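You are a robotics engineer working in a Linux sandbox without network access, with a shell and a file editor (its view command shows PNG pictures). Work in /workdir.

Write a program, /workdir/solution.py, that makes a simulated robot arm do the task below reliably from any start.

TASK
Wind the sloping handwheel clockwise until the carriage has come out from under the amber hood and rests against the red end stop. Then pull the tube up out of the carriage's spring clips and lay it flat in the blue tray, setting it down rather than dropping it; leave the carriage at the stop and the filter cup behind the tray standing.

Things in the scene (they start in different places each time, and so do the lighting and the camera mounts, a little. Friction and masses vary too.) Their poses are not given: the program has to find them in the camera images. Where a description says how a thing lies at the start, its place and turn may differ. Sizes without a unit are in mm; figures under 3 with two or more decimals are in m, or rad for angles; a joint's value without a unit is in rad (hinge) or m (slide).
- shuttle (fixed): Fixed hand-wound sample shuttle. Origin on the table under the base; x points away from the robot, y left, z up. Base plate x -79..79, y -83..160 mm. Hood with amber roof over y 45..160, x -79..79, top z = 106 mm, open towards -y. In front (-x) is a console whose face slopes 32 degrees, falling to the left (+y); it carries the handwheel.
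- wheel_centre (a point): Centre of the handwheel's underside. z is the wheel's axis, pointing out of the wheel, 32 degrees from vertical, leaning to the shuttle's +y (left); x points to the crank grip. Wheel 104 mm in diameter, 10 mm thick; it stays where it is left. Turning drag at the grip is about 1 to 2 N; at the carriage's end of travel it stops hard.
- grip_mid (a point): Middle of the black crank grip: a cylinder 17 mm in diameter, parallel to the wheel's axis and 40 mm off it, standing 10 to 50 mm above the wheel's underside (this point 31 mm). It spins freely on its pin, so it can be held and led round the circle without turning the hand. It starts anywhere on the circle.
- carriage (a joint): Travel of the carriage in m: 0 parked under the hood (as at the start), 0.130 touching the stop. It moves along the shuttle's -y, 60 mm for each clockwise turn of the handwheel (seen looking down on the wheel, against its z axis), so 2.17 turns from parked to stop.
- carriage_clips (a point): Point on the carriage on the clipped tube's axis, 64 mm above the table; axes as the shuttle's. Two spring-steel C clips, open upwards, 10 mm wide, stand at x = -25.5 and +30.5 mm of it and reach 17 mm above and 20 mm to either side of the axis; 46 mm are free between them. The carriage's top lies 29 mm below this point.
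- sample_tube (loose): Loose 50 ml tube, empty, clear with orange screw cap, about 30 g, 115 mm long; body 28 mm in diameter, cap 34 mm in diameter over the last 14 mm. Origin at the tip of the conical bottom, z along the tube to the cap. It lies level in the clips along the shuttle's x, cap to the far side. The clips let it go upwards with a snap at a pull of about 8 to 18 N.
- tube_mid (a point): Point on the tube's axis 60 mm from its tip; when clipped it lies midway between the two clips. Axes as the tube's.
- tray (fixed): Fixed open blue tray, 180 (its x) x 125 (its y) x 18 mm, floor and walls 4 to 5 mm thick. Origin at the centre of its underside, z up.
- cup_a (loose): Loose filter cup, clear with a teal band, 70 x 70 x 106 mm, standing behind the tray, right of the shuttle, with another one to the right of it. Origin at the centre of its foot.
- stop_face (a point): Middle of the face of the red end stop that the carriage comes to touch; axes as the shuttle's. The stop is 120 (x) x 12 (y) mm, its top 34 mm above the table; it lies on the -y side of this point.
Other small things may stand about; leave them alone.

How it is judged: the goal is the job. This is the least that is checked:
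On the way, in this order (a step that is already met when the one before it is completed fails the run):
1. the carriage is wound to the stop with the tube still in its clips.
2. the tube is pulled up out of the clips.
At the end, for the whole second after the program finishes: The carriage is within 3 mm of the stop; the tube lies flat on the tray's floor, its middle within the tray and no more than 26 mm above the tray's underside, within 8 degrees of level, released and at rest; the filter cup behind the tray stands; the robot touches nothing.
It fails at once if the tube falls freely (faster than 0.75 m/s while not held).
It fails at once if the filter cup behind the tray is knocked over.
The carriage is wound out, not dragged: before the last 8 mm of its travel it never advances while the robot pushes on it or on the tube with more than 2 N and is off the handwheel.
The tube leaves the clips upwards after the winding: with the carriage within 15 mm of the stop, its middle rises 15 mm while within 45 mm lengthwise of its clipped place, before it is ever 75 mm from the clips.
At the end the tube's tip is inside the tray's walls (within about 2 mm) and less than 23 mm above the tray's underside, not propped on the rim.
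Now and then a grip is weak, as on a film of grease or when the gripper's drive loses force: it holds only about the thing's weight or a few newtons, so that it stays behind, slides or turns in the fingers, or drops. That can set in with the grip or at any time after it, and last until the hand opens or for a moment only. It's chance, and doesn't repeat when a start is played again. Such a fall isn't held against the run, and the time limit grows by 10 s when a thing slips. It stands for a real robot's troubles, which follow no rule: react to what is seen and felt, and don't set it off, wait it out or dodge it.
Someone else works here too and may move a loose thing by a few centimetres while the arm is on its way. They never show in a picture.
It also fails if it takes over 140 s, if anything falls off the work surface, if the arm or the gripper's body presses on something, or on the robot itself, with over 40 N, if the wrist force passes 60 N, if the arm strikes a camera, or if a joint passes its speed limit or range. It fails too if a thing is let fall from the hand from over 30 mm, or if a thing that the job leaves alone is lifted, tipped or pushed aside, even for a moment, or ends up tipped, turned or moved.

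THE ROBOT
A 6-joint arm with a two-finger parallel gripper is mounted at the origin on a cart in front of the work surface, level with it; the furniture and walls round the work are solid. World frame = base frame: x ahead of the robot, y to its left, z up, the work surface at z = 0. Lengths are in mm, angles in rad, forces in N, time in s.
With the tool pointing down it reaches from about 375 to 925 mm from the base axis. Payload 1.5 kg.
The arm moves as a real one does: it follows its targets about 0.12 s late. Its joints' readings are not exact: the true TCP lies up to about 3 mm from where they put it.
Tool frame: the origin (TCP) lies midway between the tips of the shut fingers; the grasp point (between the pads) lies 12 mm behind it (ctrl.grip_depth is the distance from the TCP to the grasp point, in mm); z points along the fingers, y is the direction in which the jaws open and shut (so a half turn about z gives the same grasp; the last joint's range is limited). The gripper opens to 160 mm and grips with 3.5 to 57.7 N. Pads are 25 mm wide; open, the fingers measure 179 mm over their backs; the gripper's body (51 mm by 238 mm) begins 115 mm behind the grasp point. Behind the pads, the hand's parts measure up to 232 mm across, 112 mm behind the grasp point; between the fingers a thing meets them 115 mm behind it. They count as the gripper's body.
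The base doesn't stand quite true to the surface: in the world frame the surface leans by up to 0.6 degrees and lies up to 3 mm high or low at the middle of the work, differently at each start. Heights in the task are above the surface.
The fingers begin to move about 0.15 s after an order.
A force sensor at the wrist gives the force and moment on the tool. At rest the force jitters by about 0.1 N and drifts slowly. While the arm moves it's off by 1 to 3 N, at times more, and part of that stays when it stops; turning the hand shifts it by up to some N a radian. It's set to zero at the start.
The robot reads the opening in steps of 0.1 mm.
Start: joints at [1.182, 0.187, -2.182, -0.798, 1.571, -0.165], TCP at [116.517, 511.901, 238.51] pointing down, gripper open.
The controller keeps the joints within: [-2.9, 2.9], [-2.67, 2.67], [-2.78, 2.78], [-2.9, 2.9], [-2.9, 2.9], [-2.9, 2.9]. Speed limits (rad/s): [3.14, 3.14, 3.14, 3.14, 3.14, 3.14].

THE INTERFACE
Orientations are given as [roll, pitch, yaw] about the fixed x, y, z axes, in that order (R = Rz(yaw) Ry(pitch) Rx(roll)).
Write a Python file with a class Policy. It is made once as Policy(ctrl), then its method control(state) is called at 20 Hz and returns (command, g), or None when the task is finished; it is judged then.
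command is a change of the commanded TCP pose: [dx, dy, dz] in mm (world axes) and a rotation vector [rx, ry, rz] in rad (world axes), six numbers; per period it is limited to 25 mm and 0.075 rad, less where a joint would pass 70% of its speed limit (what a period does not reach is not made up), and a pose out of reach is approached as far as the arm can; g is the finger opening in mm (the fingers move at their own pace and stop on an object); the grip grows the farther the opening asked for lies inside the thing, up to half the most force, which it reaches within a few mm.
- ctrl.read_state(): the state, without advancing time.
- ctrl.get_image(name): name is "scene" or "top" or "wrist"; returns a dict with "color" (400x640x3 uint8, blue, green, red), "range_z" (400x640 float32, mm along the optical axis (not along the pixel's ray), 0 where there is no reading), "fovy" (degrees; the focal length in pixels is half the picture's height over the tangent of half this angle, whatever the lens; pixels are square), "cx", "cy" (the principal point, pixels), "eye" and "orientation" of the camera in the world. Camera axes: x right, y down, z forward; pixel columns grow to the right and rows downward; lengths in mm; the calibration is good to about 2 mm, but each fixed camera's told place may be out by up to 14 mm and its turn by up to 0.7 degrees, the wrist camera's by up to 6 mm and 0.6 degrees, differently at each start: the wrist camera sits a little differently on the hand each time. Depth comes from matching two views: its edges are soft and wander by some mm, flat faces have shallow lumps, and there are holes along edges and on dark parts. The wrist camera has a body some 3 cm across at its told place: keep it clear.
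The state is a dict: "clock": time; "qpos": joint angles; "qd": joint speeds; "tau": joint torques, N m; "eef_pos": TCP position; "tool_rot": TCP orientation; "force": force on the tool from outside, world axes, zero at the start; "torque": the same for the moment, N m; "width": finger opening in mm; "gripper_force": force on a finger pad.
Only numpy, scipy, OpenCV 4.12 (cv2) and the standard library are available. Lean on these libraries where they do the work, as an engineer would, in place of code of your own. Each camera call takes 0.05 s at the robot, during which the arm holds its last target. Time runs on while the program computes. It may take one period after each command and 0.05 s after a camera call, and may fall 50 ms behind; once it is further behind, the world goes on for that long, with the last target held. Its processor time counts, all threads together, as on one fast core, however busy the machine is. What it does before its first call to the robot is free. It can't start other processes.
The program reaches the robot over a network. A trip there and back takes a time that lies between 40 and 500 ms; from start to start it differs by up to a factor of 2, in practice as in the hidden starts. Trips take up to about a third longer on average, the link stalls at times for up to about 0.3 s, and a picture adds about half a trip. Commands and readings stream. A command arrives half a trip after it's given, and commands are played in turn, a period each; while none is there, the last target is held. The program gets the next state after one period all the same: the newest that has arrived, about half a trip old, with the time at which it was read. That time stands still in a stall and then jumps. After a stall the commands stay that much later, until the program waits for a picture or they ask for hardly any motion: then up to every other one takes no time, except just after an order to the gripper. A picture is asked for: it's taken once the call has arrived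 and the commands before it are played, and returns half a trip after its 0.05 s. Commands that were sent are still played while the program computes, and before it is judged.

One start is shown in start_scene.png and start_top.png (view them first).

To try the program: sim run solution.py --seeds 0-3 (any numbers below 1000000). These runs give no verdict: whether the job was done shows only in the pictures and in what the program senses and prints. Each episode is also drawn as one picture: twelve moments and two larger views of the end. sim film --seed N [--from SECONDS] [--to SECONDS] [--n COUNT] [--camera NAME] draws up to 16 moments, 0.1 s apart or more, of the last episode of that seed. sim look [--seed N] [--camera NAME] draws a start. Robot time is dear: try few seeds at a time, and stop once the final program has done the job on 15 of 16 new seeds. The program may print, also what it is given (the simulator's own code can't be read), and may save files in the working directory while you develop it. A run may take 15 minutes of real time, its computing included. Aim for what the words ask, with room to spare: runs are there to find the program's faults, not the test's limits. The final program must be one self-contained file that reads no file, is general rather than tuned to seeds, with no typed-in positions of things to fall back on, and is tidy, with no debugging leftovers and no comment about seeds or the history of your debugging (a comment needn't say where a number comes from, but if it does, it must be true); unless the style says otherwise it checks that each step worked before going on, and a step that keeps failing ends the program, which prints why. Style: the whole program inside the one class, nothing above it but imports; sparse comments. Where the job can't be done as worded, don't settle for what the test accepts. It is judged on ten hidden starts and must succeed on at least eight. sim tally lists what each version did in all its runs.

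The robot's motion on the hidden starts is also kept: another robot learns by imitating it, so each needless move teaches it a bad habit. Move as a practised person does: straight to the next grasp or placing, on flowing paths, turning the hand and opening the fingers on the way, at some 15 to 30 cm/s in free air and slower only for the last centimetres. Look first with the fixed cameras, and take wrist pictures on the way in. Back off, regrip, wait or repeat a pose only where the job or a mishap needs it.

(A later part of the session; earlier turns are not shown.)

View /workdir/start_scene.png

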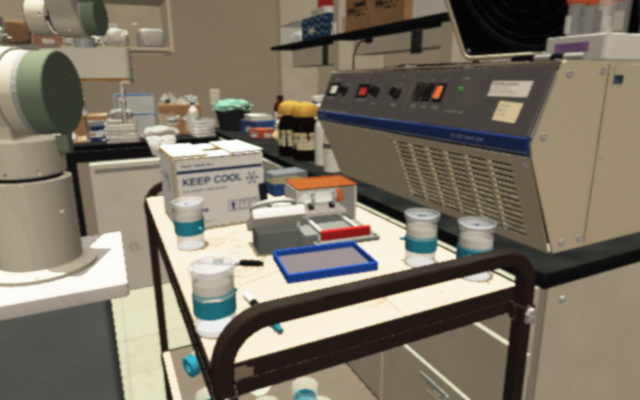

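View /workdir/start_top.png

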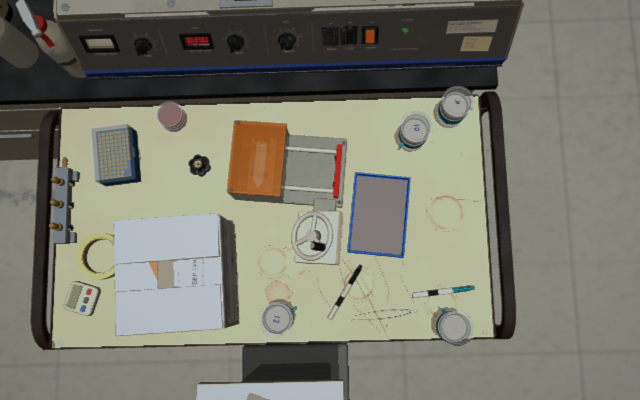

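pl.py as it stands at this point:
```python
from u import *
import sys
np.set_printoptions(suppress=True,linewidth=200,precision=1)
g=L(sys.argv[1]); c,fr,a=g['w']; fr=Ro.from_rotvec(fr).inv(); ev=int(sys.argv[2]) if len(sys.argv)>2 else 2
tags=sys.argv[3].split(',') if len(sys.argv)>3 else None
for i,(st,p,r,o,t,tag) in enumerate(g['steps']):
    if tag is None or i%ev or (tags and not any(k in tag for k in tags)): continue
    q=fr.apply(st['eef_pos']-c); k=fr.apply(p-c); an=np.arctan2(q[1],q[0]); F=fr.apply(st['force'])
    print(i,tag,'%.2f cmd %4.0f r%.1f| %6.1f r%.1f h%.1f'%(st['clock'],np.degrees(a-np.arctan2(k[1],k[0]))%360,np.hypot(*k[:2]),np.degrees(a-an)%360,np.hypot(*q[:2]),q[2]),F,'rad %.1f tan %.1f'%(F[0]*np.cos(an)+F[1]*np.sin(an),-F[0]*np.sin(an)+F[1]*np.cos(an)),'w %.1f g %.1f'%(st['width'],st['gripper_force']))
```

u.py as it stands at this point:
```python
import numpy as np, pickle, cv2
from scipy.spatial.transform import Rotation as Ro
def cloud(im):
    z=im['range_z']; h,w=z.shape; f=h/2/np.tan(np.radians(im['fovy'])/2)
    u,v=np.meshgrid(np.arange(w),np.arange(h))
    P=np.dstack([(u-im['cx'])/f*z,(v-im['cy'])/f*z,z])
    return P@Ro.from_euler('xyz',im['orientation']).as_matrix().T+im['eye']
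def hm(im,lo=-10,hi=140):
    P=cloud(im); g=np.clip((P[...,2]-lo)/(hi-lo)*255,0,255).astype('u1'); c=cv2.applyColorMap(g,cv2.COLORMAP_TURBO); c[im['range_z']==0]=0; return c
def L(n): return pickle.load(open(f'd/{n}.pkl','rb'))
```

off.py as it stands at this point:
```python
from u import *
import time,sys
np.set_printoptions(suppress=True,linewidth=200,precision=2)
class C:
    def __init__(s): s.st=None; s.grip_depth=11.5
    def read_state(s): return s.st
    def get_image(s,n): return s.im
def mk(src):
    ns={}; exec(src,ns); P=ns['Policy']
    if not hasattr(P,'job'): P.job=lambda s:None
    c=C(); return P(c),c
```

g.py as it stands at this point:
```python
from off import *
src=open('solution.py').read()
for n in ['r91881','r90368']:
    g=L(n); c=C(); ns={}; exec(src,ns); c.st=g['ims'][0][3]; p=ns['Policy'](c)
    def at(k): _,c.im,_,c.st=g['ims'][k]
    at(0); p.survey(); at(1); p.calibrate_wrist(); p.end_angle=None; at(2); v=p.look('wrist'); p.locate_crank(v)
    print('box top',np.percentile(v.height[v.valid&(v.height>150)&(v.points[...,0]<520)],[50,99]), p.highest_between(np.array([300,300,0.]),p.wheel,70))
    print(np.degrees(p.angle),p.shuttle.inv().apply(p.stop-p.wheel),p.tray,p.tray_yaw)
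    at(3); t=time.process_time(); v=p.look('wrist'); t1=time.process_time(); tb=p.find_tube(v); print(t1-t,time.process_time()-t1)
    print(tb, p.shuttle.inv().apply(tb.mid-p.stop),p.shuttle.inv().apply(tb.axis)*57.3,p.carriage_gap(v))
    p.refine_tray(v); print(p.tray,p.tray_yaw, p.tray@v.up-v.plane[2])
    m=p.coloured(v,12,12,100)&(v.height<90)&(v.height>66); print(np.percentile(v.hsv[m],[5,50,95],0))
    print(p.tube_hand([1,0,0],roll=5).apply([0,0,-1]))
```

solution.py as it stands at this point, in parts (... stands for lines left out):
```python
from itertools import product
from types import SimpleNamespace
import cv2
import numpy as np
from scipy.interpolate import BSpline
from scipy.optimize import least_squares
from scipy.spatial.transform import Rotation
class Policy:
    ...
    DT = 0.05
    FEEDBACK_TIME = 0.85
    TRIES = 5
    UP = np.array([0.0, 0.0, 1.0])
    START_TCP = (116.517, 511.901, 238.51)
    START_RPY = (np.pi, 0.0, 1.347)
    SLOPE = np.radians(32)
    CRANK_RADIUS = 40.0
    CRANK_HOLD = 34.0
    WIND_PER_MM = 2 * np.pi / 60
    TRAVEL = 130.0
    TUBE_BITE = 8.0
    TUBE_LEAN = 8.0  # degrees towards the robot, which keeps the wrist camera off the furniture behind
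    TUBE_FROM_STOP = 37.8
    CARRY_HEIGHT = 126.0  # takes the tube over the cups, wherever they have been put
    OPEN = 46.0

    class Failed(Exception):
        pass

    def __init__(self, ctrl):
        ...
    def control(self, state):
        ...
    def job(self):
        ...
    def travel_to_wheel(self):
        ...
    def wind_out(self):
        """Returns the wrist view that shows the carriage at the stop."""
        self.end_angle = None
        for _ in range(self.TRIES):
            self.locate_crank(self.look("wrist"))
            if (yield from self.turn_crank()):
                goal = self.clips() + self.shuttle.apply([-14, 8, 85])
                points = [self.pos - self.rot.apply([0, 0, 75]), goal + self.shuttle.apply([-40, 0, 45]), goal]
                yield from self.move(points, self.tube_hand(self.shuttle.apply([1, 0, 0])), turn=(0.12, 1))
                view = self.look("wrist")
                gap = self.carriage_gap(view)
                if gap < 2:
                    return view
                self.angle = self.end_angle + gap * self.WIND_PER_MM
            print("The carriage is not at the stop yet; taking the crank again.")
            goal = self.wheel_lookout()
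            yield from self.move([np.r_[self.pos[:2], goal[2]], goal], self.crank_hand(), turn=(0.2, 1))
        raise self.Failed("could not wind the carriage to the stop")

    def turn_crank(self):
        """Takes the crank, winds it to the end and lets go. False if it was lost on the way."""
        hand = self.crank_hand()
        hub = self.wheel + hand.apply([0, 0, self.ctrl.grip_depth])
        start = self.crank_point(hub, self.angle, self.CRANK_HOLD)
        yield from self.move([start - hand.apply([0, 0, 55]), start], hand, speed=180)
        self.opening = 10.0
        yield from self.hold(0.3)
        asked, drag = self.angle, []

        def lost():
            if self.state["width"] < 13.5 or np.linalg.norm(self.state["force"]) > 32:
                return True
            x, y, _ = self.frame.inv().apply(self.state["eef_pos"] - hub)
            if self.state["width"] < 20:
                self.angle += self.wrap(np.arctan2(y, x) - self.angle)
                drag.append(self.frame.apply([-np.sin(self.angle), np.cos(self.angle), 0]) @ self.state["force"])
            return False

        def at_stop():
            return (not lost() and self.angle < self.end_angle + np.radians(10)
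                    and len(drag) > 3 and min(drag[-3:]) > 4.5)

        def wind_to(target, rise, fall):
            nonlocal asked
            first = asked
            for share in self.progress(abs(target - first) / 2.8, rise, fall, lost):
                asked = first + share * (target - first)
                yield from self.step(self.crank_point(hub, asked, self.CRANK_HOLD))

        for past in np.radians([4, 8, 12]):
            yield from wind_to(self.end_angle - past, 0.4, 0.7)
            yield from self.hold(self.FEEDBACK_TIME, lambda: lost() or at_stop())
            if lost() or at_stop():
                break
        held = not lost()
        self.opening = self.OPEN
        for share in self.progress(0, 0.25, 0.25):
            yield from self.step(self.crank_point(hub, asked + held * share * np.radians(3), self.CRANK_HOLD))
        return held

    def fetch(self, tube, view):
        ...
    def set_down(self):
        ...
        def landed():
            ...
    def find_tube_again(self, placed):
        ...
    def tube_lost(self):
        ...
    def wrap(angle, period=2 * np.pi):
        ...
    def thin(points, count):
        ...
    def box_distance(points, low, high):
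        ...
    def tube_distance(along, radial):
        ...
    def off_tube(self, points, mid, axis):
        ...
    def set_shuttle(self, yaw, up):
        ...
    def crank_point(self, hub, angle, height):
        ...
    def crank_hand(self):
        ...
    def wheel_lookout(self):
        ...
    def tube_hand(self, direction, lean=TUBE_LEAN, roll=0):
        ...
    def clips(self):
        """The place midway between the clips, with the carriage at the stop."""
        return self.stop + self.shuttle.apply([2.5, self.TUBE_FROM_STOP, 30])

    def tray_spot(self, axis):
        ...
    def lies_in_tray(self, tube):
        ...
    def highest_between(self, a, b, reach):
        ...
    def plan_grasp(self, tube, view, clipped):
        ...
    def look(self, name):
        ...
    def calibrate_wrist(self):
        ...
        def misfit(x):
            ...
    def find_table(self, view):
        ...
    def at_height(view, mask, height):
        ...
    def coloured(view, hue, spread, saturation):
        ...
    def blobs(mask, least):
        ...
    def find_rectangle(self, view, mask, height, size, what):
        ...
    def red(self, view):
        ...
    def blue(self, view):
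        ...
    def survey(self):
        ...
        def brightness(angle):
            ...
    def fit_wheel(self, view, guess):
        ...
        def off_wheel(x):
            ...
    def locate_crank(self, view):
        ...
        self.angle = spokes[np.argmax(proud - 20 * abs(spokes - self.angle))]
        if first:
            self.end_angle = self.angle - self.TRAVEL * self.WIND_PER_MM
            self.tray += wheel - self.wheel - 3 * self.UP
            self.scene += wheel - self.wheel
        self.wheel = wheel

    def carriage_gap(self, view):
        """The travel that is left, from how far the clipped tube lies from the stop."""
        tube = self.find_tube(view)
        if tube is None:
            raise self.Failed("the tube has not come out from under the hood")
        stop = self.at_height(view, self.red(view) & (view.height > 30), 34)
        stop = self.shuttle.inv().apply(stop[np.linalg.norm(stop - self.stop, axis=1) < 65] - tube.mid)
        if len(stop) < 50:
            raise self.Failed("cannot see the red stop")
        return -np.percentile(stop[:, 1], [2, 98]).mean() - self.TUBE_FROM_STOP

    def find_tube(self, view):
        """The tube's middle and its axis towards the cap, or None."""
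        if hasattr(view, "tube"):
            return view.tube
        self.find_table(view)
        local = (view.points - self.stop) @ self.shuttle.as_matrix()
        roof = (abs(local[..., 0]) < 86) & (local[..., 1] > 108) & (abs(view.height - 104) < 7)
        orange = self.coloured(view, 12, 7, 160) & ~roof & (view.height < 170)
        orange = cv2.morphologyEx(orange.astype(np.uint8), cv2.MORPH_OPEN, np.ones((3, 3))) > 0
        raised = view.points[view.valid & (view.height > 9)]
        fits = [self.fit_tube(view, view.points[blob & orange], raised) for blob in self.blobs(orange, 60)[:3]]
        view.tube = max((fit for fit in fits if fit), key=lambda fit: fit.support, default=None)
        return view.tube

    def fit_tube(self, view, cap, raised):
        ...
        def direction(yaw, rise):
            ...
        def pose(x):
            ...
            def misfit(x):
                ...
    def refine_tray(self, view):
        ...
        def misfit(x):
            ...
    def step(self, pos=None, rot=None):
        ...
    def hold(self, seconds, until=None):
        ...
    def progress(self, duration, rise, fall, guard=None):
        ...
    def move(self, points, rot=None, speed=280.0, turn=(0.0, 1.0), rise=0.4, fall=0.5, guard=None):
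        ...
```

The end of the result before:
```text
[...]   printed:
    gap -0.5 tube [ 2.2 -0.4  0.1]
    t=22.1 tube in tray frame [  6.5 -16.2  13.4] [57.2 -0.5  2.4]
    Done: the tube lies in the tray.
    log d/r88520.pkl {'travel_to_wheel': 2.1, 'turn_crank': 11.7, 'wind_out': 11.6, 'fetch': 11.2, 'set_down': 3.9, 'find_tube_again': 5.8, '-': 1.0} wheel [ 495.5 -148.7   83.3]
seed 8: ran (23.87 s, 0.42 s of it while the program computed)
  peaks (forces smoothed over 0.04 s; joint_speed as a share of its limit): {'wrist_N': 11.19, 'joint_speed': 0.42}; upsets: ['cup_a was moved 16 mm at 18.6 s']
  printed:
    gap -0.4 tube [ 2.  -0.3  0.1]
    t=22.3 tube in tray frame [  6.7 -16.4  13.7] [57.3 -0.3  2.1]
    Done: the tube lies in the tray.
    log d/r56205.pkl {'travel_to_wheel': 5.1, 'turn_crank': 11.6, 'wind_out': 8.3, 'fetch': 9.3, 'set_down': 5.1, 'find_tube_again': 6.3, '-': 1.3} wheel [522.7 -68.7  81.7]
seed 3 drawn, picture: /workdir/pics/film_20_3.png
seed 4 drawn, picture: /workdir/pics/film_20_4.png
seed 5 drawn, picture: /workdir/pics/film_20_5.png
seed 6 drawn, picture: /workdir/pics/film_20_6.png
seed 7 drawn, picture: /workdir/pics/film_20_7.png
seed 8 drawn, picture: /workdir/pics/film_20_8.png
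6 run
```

```bash
cd /workdir; for n in r18853 r95486 r2516; do python3 pl.py $n 2 turn_crank | tail -9; echo; done; python3 -c "
from u import *
cv2.imwrite('a.png',np.hstack([cv2.resize(L(n)['ims'][3][1]['color'][110:290,230:370],None,fx=3,fy=3,interpolation=cv2.INTER_NEAREST) for n in ('r18853','r95486','r2516','r48275')]))"
cat > g.py <<'E'
from off import *
src=open('solution.py').read()
for n in 'r18853 r95486 r2516 r48275 r88520 r56205 r91881 r90368 r33920'.split():
    g=L(n); c=C(); ns={}; exec(src,ns); c.st=g['ims'][0][3]; p=ns['Policy'](c)
    def at(k): _,c.im,_,c.st=g['ims'][k]
    at(0); p.survey(); at(1); p.calibrate_wrist(); p.end_angle=None; at(2); v=p.look('wrist'); p.locate_crank(v)
    at(3); v=p.look('wrist'); tb=p.find_tube(v); S=p.shuttle.inv()
    m=p.red(v); q=S.apply(p.at_height(v,m,34)-tb.mid); q2=S.apply(p.at_height(v,m&(v.height>30),34)-tb.mid)
    Q=S.apply(v.points[v.valid&(abs(v.height-35)<2.5)]-tb.mid); Q=Q[(abs(Q[:,0])<50)&(Q[:,1]>0)&(Q[:,1]<60)]
    print(n,'gap %.1f'%p.carriage_gap(v),np.percentile(q[:,1],[2,98]),np.percentile(q2[:,1],[2,98]),'carr',np.percentile(Q[:,1],97).round(1),S.apply(tb.mid-p.wheel),S.apply(p.stop-p.wheel),S.apply(tb.axis)*57.3,S.apply(v.eye-tb.mid))
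E
OMP_NUM_THREADS=1 OPENBLAS_NUM_THREADS=1 python3 g.py
```

View /workdir/a.png

```text
226 wind_out/turn_crank/wind_to 13.25 cmd   64 r40.0|   61.7 r39.7 h33.5 [-3.3 -3.8  8. ] rad -3.1 tan 4.0 w 16.4 g 28.8
228 wind_out/turn_crank/wind_to 13.35 cmd   65 r40.0|   61.7 r39.7 h33.6 [-3.4 -3.9  8.1] rad -3.2 tan 4.1 w 16.4 g 28.8
230 wind_out/turn_crank/wind_to 13.44 cmd   67 r40.0|   61.7 r39.7 h33.5 [-3.3 -3.7  7.9] rad -3.0 tan 4.0 w 16.4 g 28.8
232 wind_out/turn_crank/wind_to 13.55 cmd   68 r40.0|   61.7 r39.7 h33.5 [-3.4 -3.7  8.1] rad -3.0 tan 4.1 w 16.4 g 28.8
234 wind_out/turn_crank/wind_to 13.64 cmd   68 r40.0|   61.7 r39.7 h33.6 [-3.3 -3.7  8.1] rad -3.0 tan 3.9 w 16.4 g 28.8
236 wind_out/turn_crank/wind_to 13.74 cmd   68 r40.0|   61.7 r39.7 h33.5 [-3.5 -3.8  8. ] rad -3.1 tan 4.1 w 16.4 g 28.8
238 wind_out/turn_crank 13.85 cmd   68 r40.0|   61.8 r39.7 h33.5 [-4.4 -4.   8.7] rad -3.1 tan 5.0 w 16.4 g 28.8
240 wind_out/turn_crank 13.94 cmd   66 r40.0|   62.2 r39.8 h33.4 [-6.5 -4.  10.9] rad -2.8 tan 7.1 w 16.4 g 28.8
242 wind_out/turn_crank 14.05 cmd   65 r40.0|   62.6 r39.9 h33.2 [-8.8 -4.4 13.5] rad -2.9 tan 9.4 w 16.4 g 28.8

196 wind_out/turn_crank/wind_to 11.43 cmd   62 r40.0|   15.1 r40.0 h34.1 [1.5 1.2 3.2] rad -0.3 tan 1.9 w 16.5 g 28.8
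198 wind_out/turn_crank/wind_to 11.53 cmd   64 r40.0|   30.2 r40.1 h34.1 [1.5 1.4 2.4] rad -1.0 tan 1.8 w 16.5 g 28.8
200 wind_out/turn_crank/wind_to 11.62 cmd   64 r40.0|   43.1 r40.1 h34.1 [1.4 0.8 2.9] rad -0.8 tan 1.4 w 16.5 g 28.8
202 wind_out/turn_crank/hold 11.72 cmd   64 r40.0|   52.2 r40.2 h34.1 [1.5 0.8 3.9] rad -1.0 tan 1.3 w 16.5 g 28.8
204 wind_out/turn_crank/hold 11.82 cmd   64 r40.0|   58.7 r40.2 h34.1 [ 1.2 -0.1  4.3] rad -0.2 tan 1.2 w 16.5 g 28.8
206 wind_out/turn_crank/hold 11.93 cmd   64 r40.0|   61.6 r40.1 h34.3 [ 3.6 -0.1  2.4] rad -1.0 tan 3.5 w 16.5 g 28.9
208 wind_out/turn_crank 12.01 cmd   64 r40.0|   61.9 r40.1 h34.3 [5.5 0.4 0.7] rad -2.1 tan 5.2 w 16.5 g 28.9
210 wind_out/turn_crank 12.12 cmd   62 r40.0|   62.0 r40.1 h34.3 [6.  0.6 0.5] rad -2.4 tan 5.5 w 16.5 g 28.9
212 wind_out/turn_crank 12.21 cmd   61 r40.0|   62.0 r40.2 h34.3 [5.9 0.5 0.5] rad -2.3 tan 5.4 w 16.5 g 28.9

220 wind_out/turn_crank/wind_to 12.77 cmd   67 r40.0|   61.0 r40.6 h33.6 [-2.7 -3.4  9.8] rad -4.3 tan 0.7 w 16.5 g 28.9
222 wind_out/turn_crank/wind_to 12.88 cmd   68 r40.0|   61.0 r40.6 h33.6 [-2.7 -3.   9.8] rad -3.9 tan 0.9 w 16.5 g 28.9
224 wind_out/turn_crank/wind_to 12.97 cmd   68 r40.0|   61.0 r40.6 h33.6 [-2.6 -3.1  9.7] rad -4.0 tan 0.7 w 16.5 g 28.9
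226 wind_out/turn_crank/wind_to 13.06 cmd   68 r40.0|   61.0 r40.6 h33.6 [-2.6 -3.2  9.8] rad -4.0 tan 0.7 w 16.5 g 28.9
228 wind_out/turn_crank/hold 13.18 cmd   68 r40.0|   61.1 r40.6 h33.5 [-3.9 -3.2 10.5] rad -4.7 tan 1.8 w 16.5 g 28.9
230 wind_out/turn_crank/hold 13.28 cmd   68 r40.0|   61.4 r40.7 h33.4 [-5.6 -3.  12. ] rad -5.3 tan 3.4 w 16.5 g 28.9
232 wind_out/turn_crank/hold 13.38 cmd   68 r40.0|   61.6 r40.8 h33.3 [-6.9 -2.7 13.1] rad -5.8 tan 4.7 w 16.5 g 28.9
234 wind_out/turn_crank 13.47 cmd   67 r40.0|   61.7 r40.8 h33.3 [-7.3 -3.  13.6] rad -6.2 tan 4.9 w 16.5 g 28.9
236 wind_out/turn_crank 13.57 cmd   65 r40.0|   61.7 r40.8 h33.3 [-7.6 -2.8 13.5] rad -6.2 tan 5.3 w 16.5 g 28.9

r18853 gap 1.4 [-44.61 -32.79] [-44.52 -33.83] carr 26.7 [157.99   1.24 -19.7 ] [151.48 -36.9  -49.8 ] [57.3   0.43  0.34] [ 23.2   -9.98 284.96]
r95486 gap 1.4 [-44.62 -33.51] [-44.54 -33.93] carr 26.9 [156.14   1.89 -19.72] [151.8  -37.66 -49.71] [57.3  -0.03  0.5 ] [ 25.04 -15.   292.79]
r2516 gap 1.2 [-44.54 -32.47] [-44.38 -33.68] carr 26.8 [157.73   1.66 -19.31] [151.61 -37.06 -49.77] [57.3   0.11  0.6 ] [ 20.47  -8.84 290.24]
r48275 gap -0.3 [-42.8  -31.06] [-42.75 -32.21] carr 28.6 [157.69   0.18 -19.53] [151.7  -36.45 -49.58] [57.3   0.24  0.34] [ 25.63  -7.63 284.79]
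r88520 gap -0.5 [-42.76 -31.04] [-42.59 -31.98] carr 28.3 [157.16   0.33 -19.6 ] [152.42 -37.11 -49.71] [57.3   0.28  0.59] [ 26.63 -11.55 288.61]
r56205 gap -0.4 [-42.98 -31.16] [-42.61 -32.26] carr 28.4 [157.11  -0.73 -19.47] [152.59 -38.2  -49.6 ] [57.3 -0.   0.5] [ 28.55 -13.47 287.78]
r91881 gap -0.2 [-43.11 -30.83] [-42.82 -32.37] carr 28.5 [158.61  -0.43 -19.24] [152.15 -37.15 -49.72] [57.29 -0.07  0.77] [ 27.04  -5.63 285.95]
r90368 gap -0.1 [-42.85 -32.54] [-42.79 -32.65] carr 28.1 [157.15  -0.32 -19.43] [153.21 -37.49 -49.64] [57.3   0.43  0.6 ] [ 29.76 -14.06 288.33]
r33920 gap -0.3 [-43.   -30.86] [-42.93 -32.13] carr 28.6 [158.    -0.29 -19.19] [152.61 -37.29 -49.62] [57.29  0.14  0.89] [ 30.31  -7.15 290.9 ]
```

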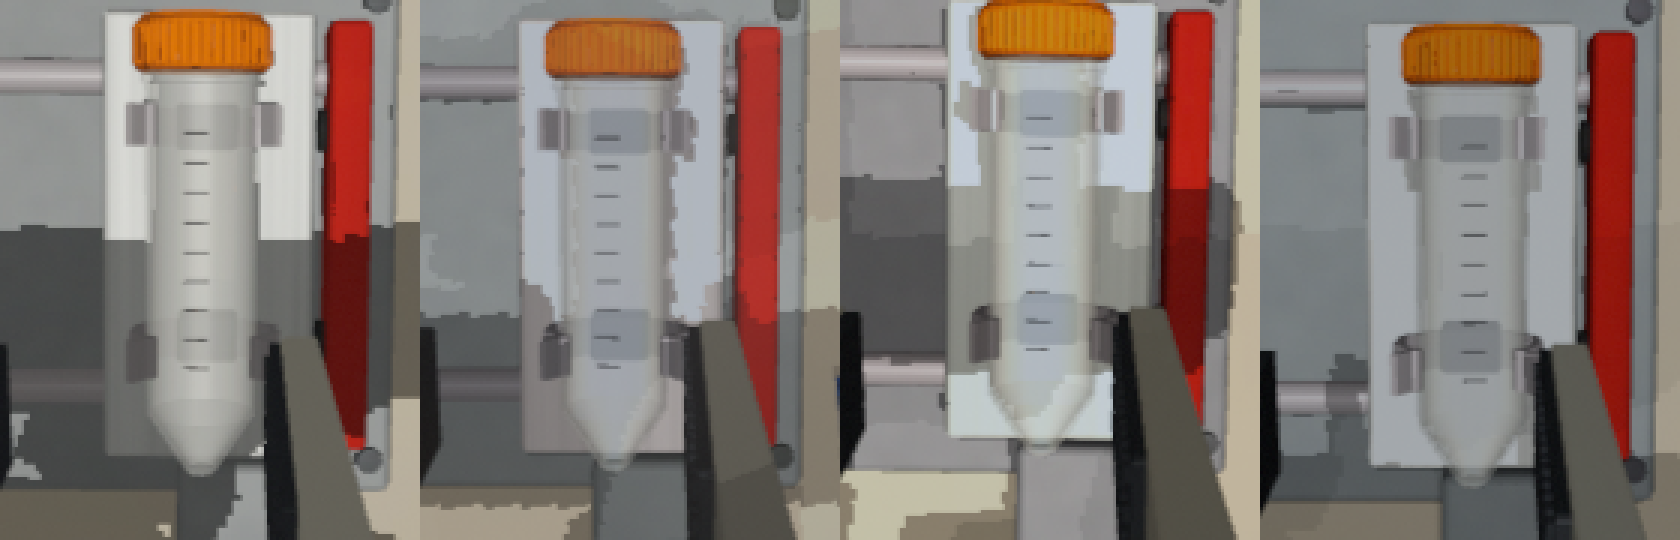

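```bash
cd /workdir; python3 - <<'E'
s=open('solution.py').read()
a=s.index("    def carriage_gap"); b=s.index("    def find_tube(self")
s=s[:a]+'''    def carriage_gap(self, view):
        """The travel that is left, from the span between the outer edges of the stop and the carriage."""
        self.find_table(view)
        stop = self.shuttle.inv().apply(self.at_height(view, self.red(view) & (view.height > 30), 34) - self.stop)
        stop = stop[(abs(stop[:, :2]) < (65, 15)).all(axis=1)]
        deck = self.shuttle.inv().apply(view.points[view.valid & (abs(view.height - 35) < 2.5)] - self.stop)
        deck = deck[(abs(deck[:, 0]) < 50) & (deck[:, 1] > 20) & (deck[:, 1] < 130)]
        if len(stop) < 50 or len(deck) < 200:
            raise self.Failed("cannot see the carriage and its stop")
        return np.percentile(deck[:, 1], 97) - np.percentile(stop[:, 1], 2) - self.CLOSED_SPAN

'''+s[b:]
s=s.replace('''        if hasattr(view, "tube"):
            return view.tube
''','').replace('''        view.tube = max((fit for fit in fits if fit), key=lambda fit: fit.support, default=None)
        return view.tube
''','''        return max((fit for fit in fits if fit), key=lambda fit: fit.support, default=None)
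''')
s=s.replace("    TUBE_FROM_STOP = 37.8\n","    CLOSED_SPAN = 71.0\n").replace("self.TUBE_FROM_STOP","38").replace("if gap < 2:","if gap < 1.5:").replace("np.radians([4, 8, 12])","np.radians([6, 10, 14])").replace("share * np.radians(3)","share * np.radians(4)")
open('solution.py','w').write(s)
w=open('wrap.txt').read().replace(""",'tube',s.shuttle.inv().apply(v.tube.mid-s.clips()))""",")")
w=w.replace("        if r is None: s._save()\n","""        if r is None: s._save()
        elif FAULT: r=s._fault(r,'/'.join(names))
""")+'''    def _fault(s,r,tag):
        if not hasattr(s,'_f'):
            e=s._log['ims'][0][1]['eye']; s._f=FAULT.get(int(abs(e[0]*e[1])*10)%100000,[]); s._n={}
        k='wind' if 'wind_to' in tag else 'carry' if 'fetch' in tag and s.opening==21 else 'down' if 'set_down' in tag else None
        s._n[k]=s._n.get(k,0)+1
        for what,a,b,g in s._f:
            if what==k and a<=s._n[k]<b: return r[0],g
        return r
    def plan_grasp(s,t,v,c):
        r=super().plan_grasp(t,v,c); print('t=%.1f grasp'%s.state['clock'],c,'tube',s.shuttle.inv().apply(t.mid-s.stop),s.shuttle.inv().apply(t.axis)*57.3,round(t.height,1),'->',r[0]-t.mid,r[1].apply([0,0,-1])*57.3,r[2]); return r
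    def locate_crank(s,v):
        a=s.angle; super().locate_crank(v); print('crank: expected %.0f seen %.0f left %.0f'%tuple(np.degrees([a,s.angle,s.angle-s.end_angle])))
FAULT={}
'''
open('wrap.txt','w').write(w)
E
cat > g.py <<'E'
from off import *
src=open('solution.py').read()
for n in 'r18853 r95486 r2516 r48275 r88520 r56205 r91881 r90368 r33920'.split():
    g=L(n); c=C(); ns={}; exec(src,ns); c.st=g['ims'][0][3]; p=ns['Policy'](c)
    def at(k): _,c.im,_,c.st=g['ims'][k]
    at(0); p.survey(); at(1); p.calibrate_wrist(); p.end_angle=None; at(2); v=p.look('wrist'); p.locate_crank(v)
    at(3); v=p.look('wrist'); print(n,p.carriage_gap(v))
E
python3 g.py
cat solution.py wrap.txt > dev.py; echo "FAULT={91881:[('wind',30,44,40.),('carry',0,22,31.)],90368:[('wind',70,80,26.),('carry',23,29,31.)],33920:[('carry',27,33,31.)],18853:[('carry',31,37,31.)]}" >> dev.py;  sim run dev.py --seeds 0-3
```

```text
r18853 0.2530075723967258
r95486 0.307363836511513
r2516 -0.017812964834178047
r48275 0.3101086447566388
r88520 -0.09410320922799542
r56205 -0.017502340002295114
r91881 0.222167289289132
r90368 -0.13720866240738872
r33920 0.4581334156147676
seed 0: ran (35.59 s, 0.45 s of it while the program computed)
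  peaks (forces smoothed over 0.04 s; joint_speed as a share of its limit): {'wrist_N': 25.04, 'joint_speed': 0.4}
  printed:
    crank: expected 240 seen 244 left 780
    The carriage is not at the stop yet; taking the crank again.
    crank: expected -105 seen 39 left 575
    gap 0.6
    t=20.4 grasp True tube [ 5.3 37.4 30.1] [57.3 -0.4  0.3] 63.8 -> [-1.6  0.3 -7.9] [-7.9  1.6 56.7] 46.0
    t=25.9 tube in tray frame [105.7 135.1  58.3] [57.1 -5.   0.1]
    The tube is not in the tray yet; taking it again.
    t=25.9 grasp True tube [ 4.8 37.6 30.4] [57.3 -0.3  0.4] 63.8 -> [-1.1  0.2 -7.9] [-7.9  1.6 56.7] 46.0
    t=34.0 tube in tray frame [  5.6 -16.5  13.5] [57.3 -0.   2.3]
    Done: the tube lies in the tray.
    log d/r91881.pkl {'travel_to_wheel': 2.2, 'turn_crank': 24.7, 'wind_out': 24.8, 'fetch': 12.5, 'find_tube_again': 6.5, 'set_down': 5.6, '-': 2.4} wheel [464.  -58.1  85. ]
seed 1: ran (33.69 s, 0.55 s of it while the program computed)
  peaks (forces smoothed over 0.04 s; joint_speed as a share of its limit): {'wrist_N': 14.23, 'joint_speed': 0.48}
  printed:
    crank: expected 344 seen 344 left 780
    The carriage is not at the stop yet; taking the crank again.
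    crank: expected -276 seen -182 left 253
    gap -0.1
    t=18.5 grasp True tube [ 3.4 37.8 30.2] [57.3  0.2  0.4] 63.8 -> [ 0.2  0.  -7.9] [-7.5 -1.4 56.8] 46.0
    t=23.7 tube in tray frame [ 75.6 -34.9  20.5] [  8.8 -55.3  12.3]
    The tube is not in the tray yet; taking it again.
    t=23.7 grasp False tube [ -32.6 -133.3   -7.2] [ 12.6 -54.5  12.4] 27.1 -> [ 1.1 -2.5 -7.5] [-8.  18.3 53.7] 46.0
    t=32.2 tube in tray frame [  5.5 -14.8  14. ] [57.3 -0.1  1.7]
    Done: the tube lies in the tray.
    log d/r90368.pkl {'travel_to_wheel': 2.7, 'turn_crank': 14.3, 'wind_out': 14.3, 'fetch': 10.1, 'find_tube_again': 7.0, 'set_down': 7.1, '-': 0.9} wheel [494.8 -65.   82.3]
seed 2: ran (37.78 s, 0.71 s of it while the program computed)
  peaks (forces smoothed over 0.04 s; joint_speed as a share of its limit): {'wrist_N': 14.56, 'joint_speed': 0.4}; upsets: ['cup_a was moved 19 mm at 16.0 s']
  printed:
    crank: expected 48 seen 47 left 780
    gap -0.0
    t=14.9 grasp True tube [ 4.8 37.3 30.2] [57.3  0.5  0.6] 63.7 -> [-1.1  0.2 -7.9] [-8.2  1.3 56.7] 46.0
    t=26.0 tube in tray frame [191.9  53.1  10. ] [-55.   16.1   2. ]
    The tube is not in the tray yet; taking it again.
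    t=26.0 grasp False tube [ 56.7 -52.2 -16.6] [-55.2  15.4   1.6] 16.0 -> [ 0.8 -0.4 -8. ] [-5.5  2.5 57. ] 35
    t=36.2 tube in tray frame [  5.2 -17.3  13.4] [-57.2   0.    2.5]
    Done: the tube lies in the tray.
    log d/r33920.pkl {'travel_to_wheel': 1.8, 'turn_crank': 14.9, 'wind_out': 14.9, 'fetch': 9.0, 'find_tube_again': 6.4, 'set_down': 4.9, '-': 1.3} wheel [499.2 -92.8  81.4]
seed 3: ran (23.4 s, 0.42 s of it while the program computed)
  peaks (forces smoothed over 0.04 s; joint_speed as a share of its limit): {'wrist_N': 14.09, 'joint_speed': 0.41}; upsets: ['cup_a was moved 25 mm at 6.7 s']
  printed:
    crank: expected 168 seen 163 left 780
    gap 0.5
    t=15.5 grasp True tube [ 6.3 37.9 30.2] [57.3 -0.2  0.6] 63.7 -> [-2.5 -0.1 -8. ] [-8.9 -0.3 56.6] 46.0
    t=21.8 tube in tray frame [ 16.7 -34.5  13.3] [56.8 -7.3  3. ]
    Done: the tube lies in the tray.
    log d/r18853.pkl {'travel_to_wheel': 1.7, 'turn_crank': 14.0, 'wind_out': 14.1, 'fetch': 14.7, 'find_tube_again': 4.0, '-': 1.7} wheel [ 493.4 -221.6   78.3]
seed 0 drawn, picture: /workdir/pics/film_24_0.png
seed 1 drawn, picture: /workdir/pics/film_24_1.png
seed 2 drawn, picture: /workdir/pics/film_24_2.png
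seed 3 drawn, picture: /workdir/pics/film_24_3.png
4 run
```

View /workdir/pics/film_24_2.png

```bash
cd /workdir; python3 pl.py r91881 3 turn_crank | sed -n 8,36p; python3 pl.py r90368 3 turn_crank | sed -n 28,46p; python3 -c "
from u import *
g=L('r33920'); I=[i[1]['color'] for i in g['ims'][4:]]; print([(i[2],round(i[3]['clock'],1)) for i in g['ims']])
I+= [i[1]['color'] for i in L('r90368')['ims'][5:7]]
I+=[I[0]*0]*(-len(I)%3)
cv2.imwrite('a.png',np.vstack([np.hstack(I[k:k+3]) for k in range(0,len(I),3)]))"
```

View /workdir/a.png

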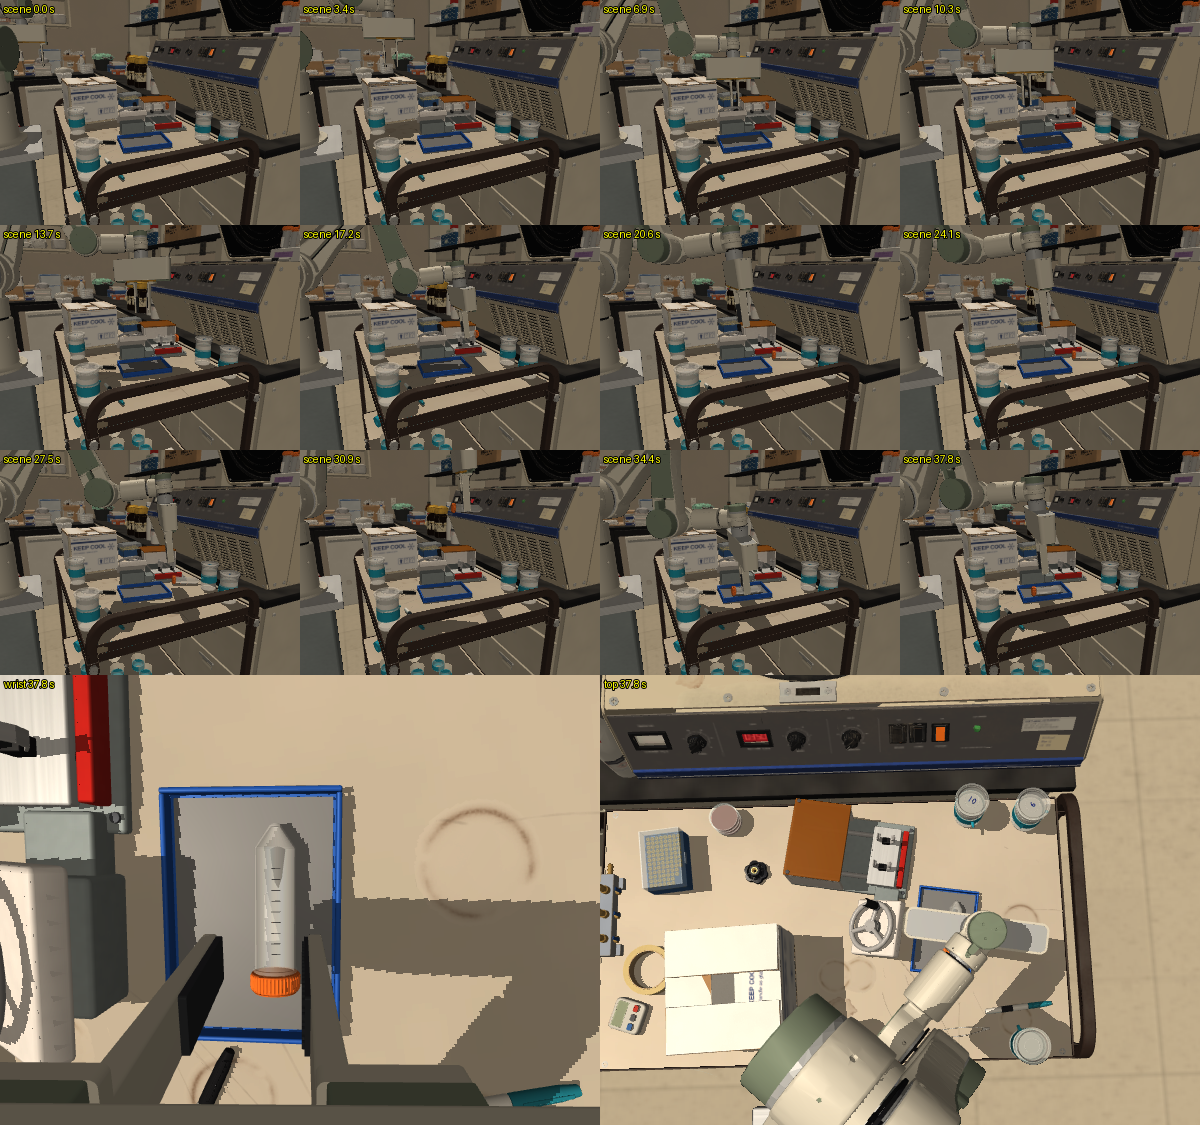

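```text
81 wind_out/turn_crank/hold 6.13 cmd    0 r40.0|  354.0 r47.5 h54.8 [-0.8  0.1 -0.8] rad 0.2 tan -0.8 w 46.0 g 0.0
84 wind_out/turn_crank/wind_to 6.28 cmd    1 r40.0|  359.4 r41.6 h38.9 [-0.8  0.4 -1. ] rad -0.0 tan -0.9 w 46.0 g 0.0
87 wind_out/turn_crank/wind_to 6.44 cmd   11 r40.1|    0.3 r39.6 h33.9 [-0.3  0.4 -0.5] rad -0.2 tan -0.5 w 46.0 g 0.0
90 wind_out/turn_crank/wind_to 6.59 cmd   32 r40.1|  359.4 r39.7 h34.4 [-0.3  0.2 -0.3] rad -0.0 tan -0.4 w 43.7 g 0.0
93 wind_out/turn_crank/wind_to 6.74 cmd   56 r40.2|  359.8 r39.9 h34.4 [-0.3  0.3 -0.1] rad -0.2 tan -0.4 w 17.6 g 0.0
96 wind_out/turn_crank/wind_to 6.89 cmd   80 r40.3|    0.0 r39.9 h34.5 [ 1.8  1.2 -1.7] rad -1.9 tan 1.1 w 16.5 g 28.8
99 wind_out/turn_crank/wind_to 7.03 cmd  104 r40.2|    5.7 r40.0 h34.6 [ 4.2  3.1 -5. ] rad -4.9 tan 1.9 w 16.5 g 28.8
102 wind_out/turn_crank/wind_to 7.18 cmd  128 r40.2|   24.5 r39.9 h34.4 [ 1.9 -0.3 -0.7] rad -1.3 tan 1.4 w 16.5 g 28.8
105 wind_out/turn_crank/wind_to 7.33 cmd  152 r40.1|   50.4 r40.0 h34.2 [-2.  -2.   4.2] rad 2.4 tan 1.5 w 16.5 g 28.8
108 wind_out/turn_crank/wind_to 7.49 cmd  176 r40.0|   76.7 r40.2 h34.1 [-0.8 -1.4  5.7] rad 0.5 tan 1.6 w 16.5 g 28.8
111 wind_out/turn_crank/wind_to 7.64 cmd  200 r39.9|  100.7 r40.3 h34.1 [-1.  -1.1  4.6] rad 0.1 tan 1.5 w 16.5 g 28.8
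114 wind_out/turn_crank/wind_to 7.79 cmd  224 r39.8|  124.3 r40.4 h34.0 [-1.  -1.4  5.5] rad -0.8 tan 1.6 w 16.5 g 28.8
117 wind_out/turn_crank/wind_to 7.93 cmd  249 r39.8|  146.5 r40.5 h33.9 [-1.7 -1.8  6.7] rad -1.5 tan 1.9 w 16.5 g 28.8
120 wind_out/turn_crank/wind_to 8.08 cmd  273 r39.7|  169.0 r40.6 h33.8 [-3.1 -3.5  6.9] rad -4.2 tan 2.1 w 16.5 g 28.8
123 wind_out/turn_crank/wind_to 8.23 cmd  297 r39.8|  190.8 r40.6 h33.6 [-5.1 -3.8 10.4] rad -6.1 tan 1.8 w 16.5 g 28.9
126 wind_out/turn_crank/wind_to 8.38 cmd  321 r39.9|  213.2 r39.0 h32.6 [-0.1  0.8 -0.4] rad 0.3 tan 0.7 w 24.6 g 0.0
129 wind_out/turn_crank/wind_to 8.53 cmd  345 r39.9|  239.1 r38.3 h33.1 [-0.1  0.5 -0.4] rad -0.0 tan 0.5 w 39.0 g 0.0
132 wind_out/turn_crank/wind_to 8.68 cmd    9 r40.1|  267.0 r40.0 h34.3 [ 0.5 -0.1 -0.6] rad 0.5 tan 0.1 w 40.0 g 0.0
135 wind_out/turn_crank/wind_to 8.84 cmd   33 r40.2|  293.5 r39.2 h33.9 [-0.2  0.1 -0.4] rad -0.2 tan -0.1 w 40.0 g 0.0
138 wind_out/turn_crank/wind_to 8.99 cmd   57 r40.2|  317.4 r39.7 h34.2 [ 0.  -1.   0.2] rad 0.9 tan -0.3 w 40.0 g 0.0
141 wind_out/turn_crank/wind_to 9.14 cmd   81 r40.3|  341.3 r40.0 h34.3 [ 0.2 -0.4  0.2] rad 0.4 tan 0.2 w 21.2 g 0.0
144 wind_out/turn_crank/wind_to 9.27 cmd   99 r40.2|    0.6 r40.7 h34.0 [ 0.2 -0.2 -0.1] rad 0.1 tan 0.3 w 10.8 g 0.0
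147 wind_out/turn_crank 9.43 cmd  101 r40.2|   25.8 r40.5 h34.5 [-0.7 -0.2  0.3] rad 0.7 tan -0.2 w 10.1 g 0.0
150 wind_out/turn_crank 9.59 cmd  101 r40.2|   51.4 r39.8 h34.3 [ 0.1 -0.3  0.2] rad -0.0 tan 0.3 w 10.1 g 0.0
171 wind_out/turn_crank/move 11.43 cmd  338 r67.5|  339.0 r67.5 h102.5 [-0.3  0.2 -0.5] rad -0.2 tan -0.3 w 46.0 g 0.0
174 wind_out/turn_crank/move 11.58 cmd  334 r58.4|  338.7 r67.6 h102.7 [-0.3  0.4 -0.3] rad -0.4 tan -0.3 w 46.0 g 0.0
177 wind_out/turn_crank/move 11.74 cmd  321 r40.1|  338.6 r67.9 h102.7 [-0.2  0.2 -0.3] rad -0.2 tan -0.2 w 46.0 g 0.0
180 wind_out/turn_crank/move 11.88 cmd  289 r25.8|  338.4 r68.1 h102.8 [-0.2  0.2 -0.4] rad -0.2 tan -0.2 w 46.0 g 0.0
183 wind_out/turn_crank/move 12.03 cmd  242 r25.8|  338.2 r68.0 h102.8 [-0.5 -0.3 -0.4] rad 0.3 tan -0.5 w 46.0 g 0.0
141 wind_out/turn_crank/wind_to 8.57 cmd   64 r39.8|  347.0 r40.2 h34.3 [2.4 2.3 0.3] rad 2.3 tan 2.4 w 16.5 g 28.8
144 wind_out/turn_crank/wind_to 8.72 cmd   89 r39.6|   11.5 r40.2 h34.1 [0.4 2.6 1.4] rad -0.8 tan 2.5 w 16.5 g 28.8
147 wind_out/turn_crank/wind_to 8.87 cmd  113 r39.5|   35.3 r40.0 h34.1 [1.1 1.7 1.4] rad -0.7 tan 1.9 w 16.5 g 28.8
150 wind_out/turn_crank/wind_to 9.01 cmd  137 r39.5|   57.8 r39.8 h34.2 [1.6 2.3 0.3] rad -1.7 tan 2.2 w 16.5 g 28.8
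153 wind_out/turn_crank/wind_to 9.17 cmd  162 r39.5|   82.9 r39.6 h34.3 [ 2.3  2.2 -0.1] rad -2.5 tan 2.0 w 16.5 g 28.9
156 wind_out/turn_crank/wind_to 9.32 cmd  186 r39.7|  106.5 r39.5 h34.5 [ 4.2  3.3 -3.4] rad -5.0 tan 1.8 w 16.5 g 28.8
159 wind_out/turn_crank/wind_to 9.47 cmd  210 r39.9|  128.4 r39.6 h34.5 [ 5.1  2.2 -3.2] rad -5.4 tan 1.2 w 16.5 g 28.8
162 wind_out/turn_crank/wind_to 9.62 cmd  234 r40.1|  150.1 r39.5 h34.2 [-2.9 -2.5  6.9] rad 3.4 tan 1.7 w 16.5 g 28.8
165 wind_out/turn_crank/wind_to 9.77 cmd  258 r40.3|  176.4 r39.6 h33.4 [-0.  -0.4 -0.2] rad -0.0 tan 0.4 w 22.9 g 0.0
168 wind_out/turn_crank/wind_to 9.92 cmd  282 r40.4|  202.3 r41.6 h33.1 [-6.3  2.6  2.9] rad 6.6 tan 1.8 w 25.9 g 2.4
171 wind_out/turn_crank/wind_to 10.07 cmd  306 r40.5|  228.7 r38.9 h33.9 [0.9 0.8 0.4] rad 0.3 tan -1.2 w 26.0 g 0.0
174 wind_out/turn_crank/wind_to 10.21 cmd  330 r40.5|  251.8 r39.7 h33.9 [0.3 0.3 0.4] rad 0.3 tan -0.3 w 25.2 g 0.0
177 wind_out/turn_crank/wind_to 10.37 cmd  347 r40.5|  276.8 r40.3 h33.8 [0.8 0.4 0.5] rad 0.7 tan -0.6 w 11.0 g 0.0
180 wind_out/turn_crank 10.52 cmd  349 r40.5|  299.1 r41.1 h33.8 [ 0.7  0.4 -0.2] rad 0.8 tan -0.3 w 10.1 g 0.0
183 wind_out/turn_crank 10.67 cmd  349 r40.5|  322.5 r40.8 h33.9 [0.6 0.6 0.4] rad 0.8 tan 0.3 w 10.1 g 0.0
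201 wind_out/turn_crank/move 11.57 cmd   71 r51.0|   29.1 r47.1 h82.9 [ 1.  -0.   0.1] rad 0.7 tan 0.7 w 46.0 g 0.0
204 wind_out/turn_crank/move 12.24 cmd   77 r47.7|   71.6 r50.5 h113.1 [0.5 0.1 0.6] rad -0.1 tan 0.5 w 46.0 g 0.0
207 wind_out/turn_crank/move 12.39 cmd   96 r40.1|   71.5 r50.5 h113.1 [0.6 0.1 0.3] rad -0.1 tan 0.6 w 46.0 g 0.0
210 wind_out/turn_crank/move 12.54 cmd  125 r37.0|   71.3 r50.7 h113.2 [0.3 0.3 0.4] rad -0.3 tan 0.3 w 46.0 g 0.0
[(0, 0.4), (0, 1.1), (62, 4.8), (248, 14.9), (333, 20.0), (333, 20.6), (333, 21.4), (333, 22.0), (333, 22.7), (333, 23.4), (333, 24.1), (333, 24.7), (333, 25.4), (333, 26.0), (451, 32.6), (507, 36.2)]
```

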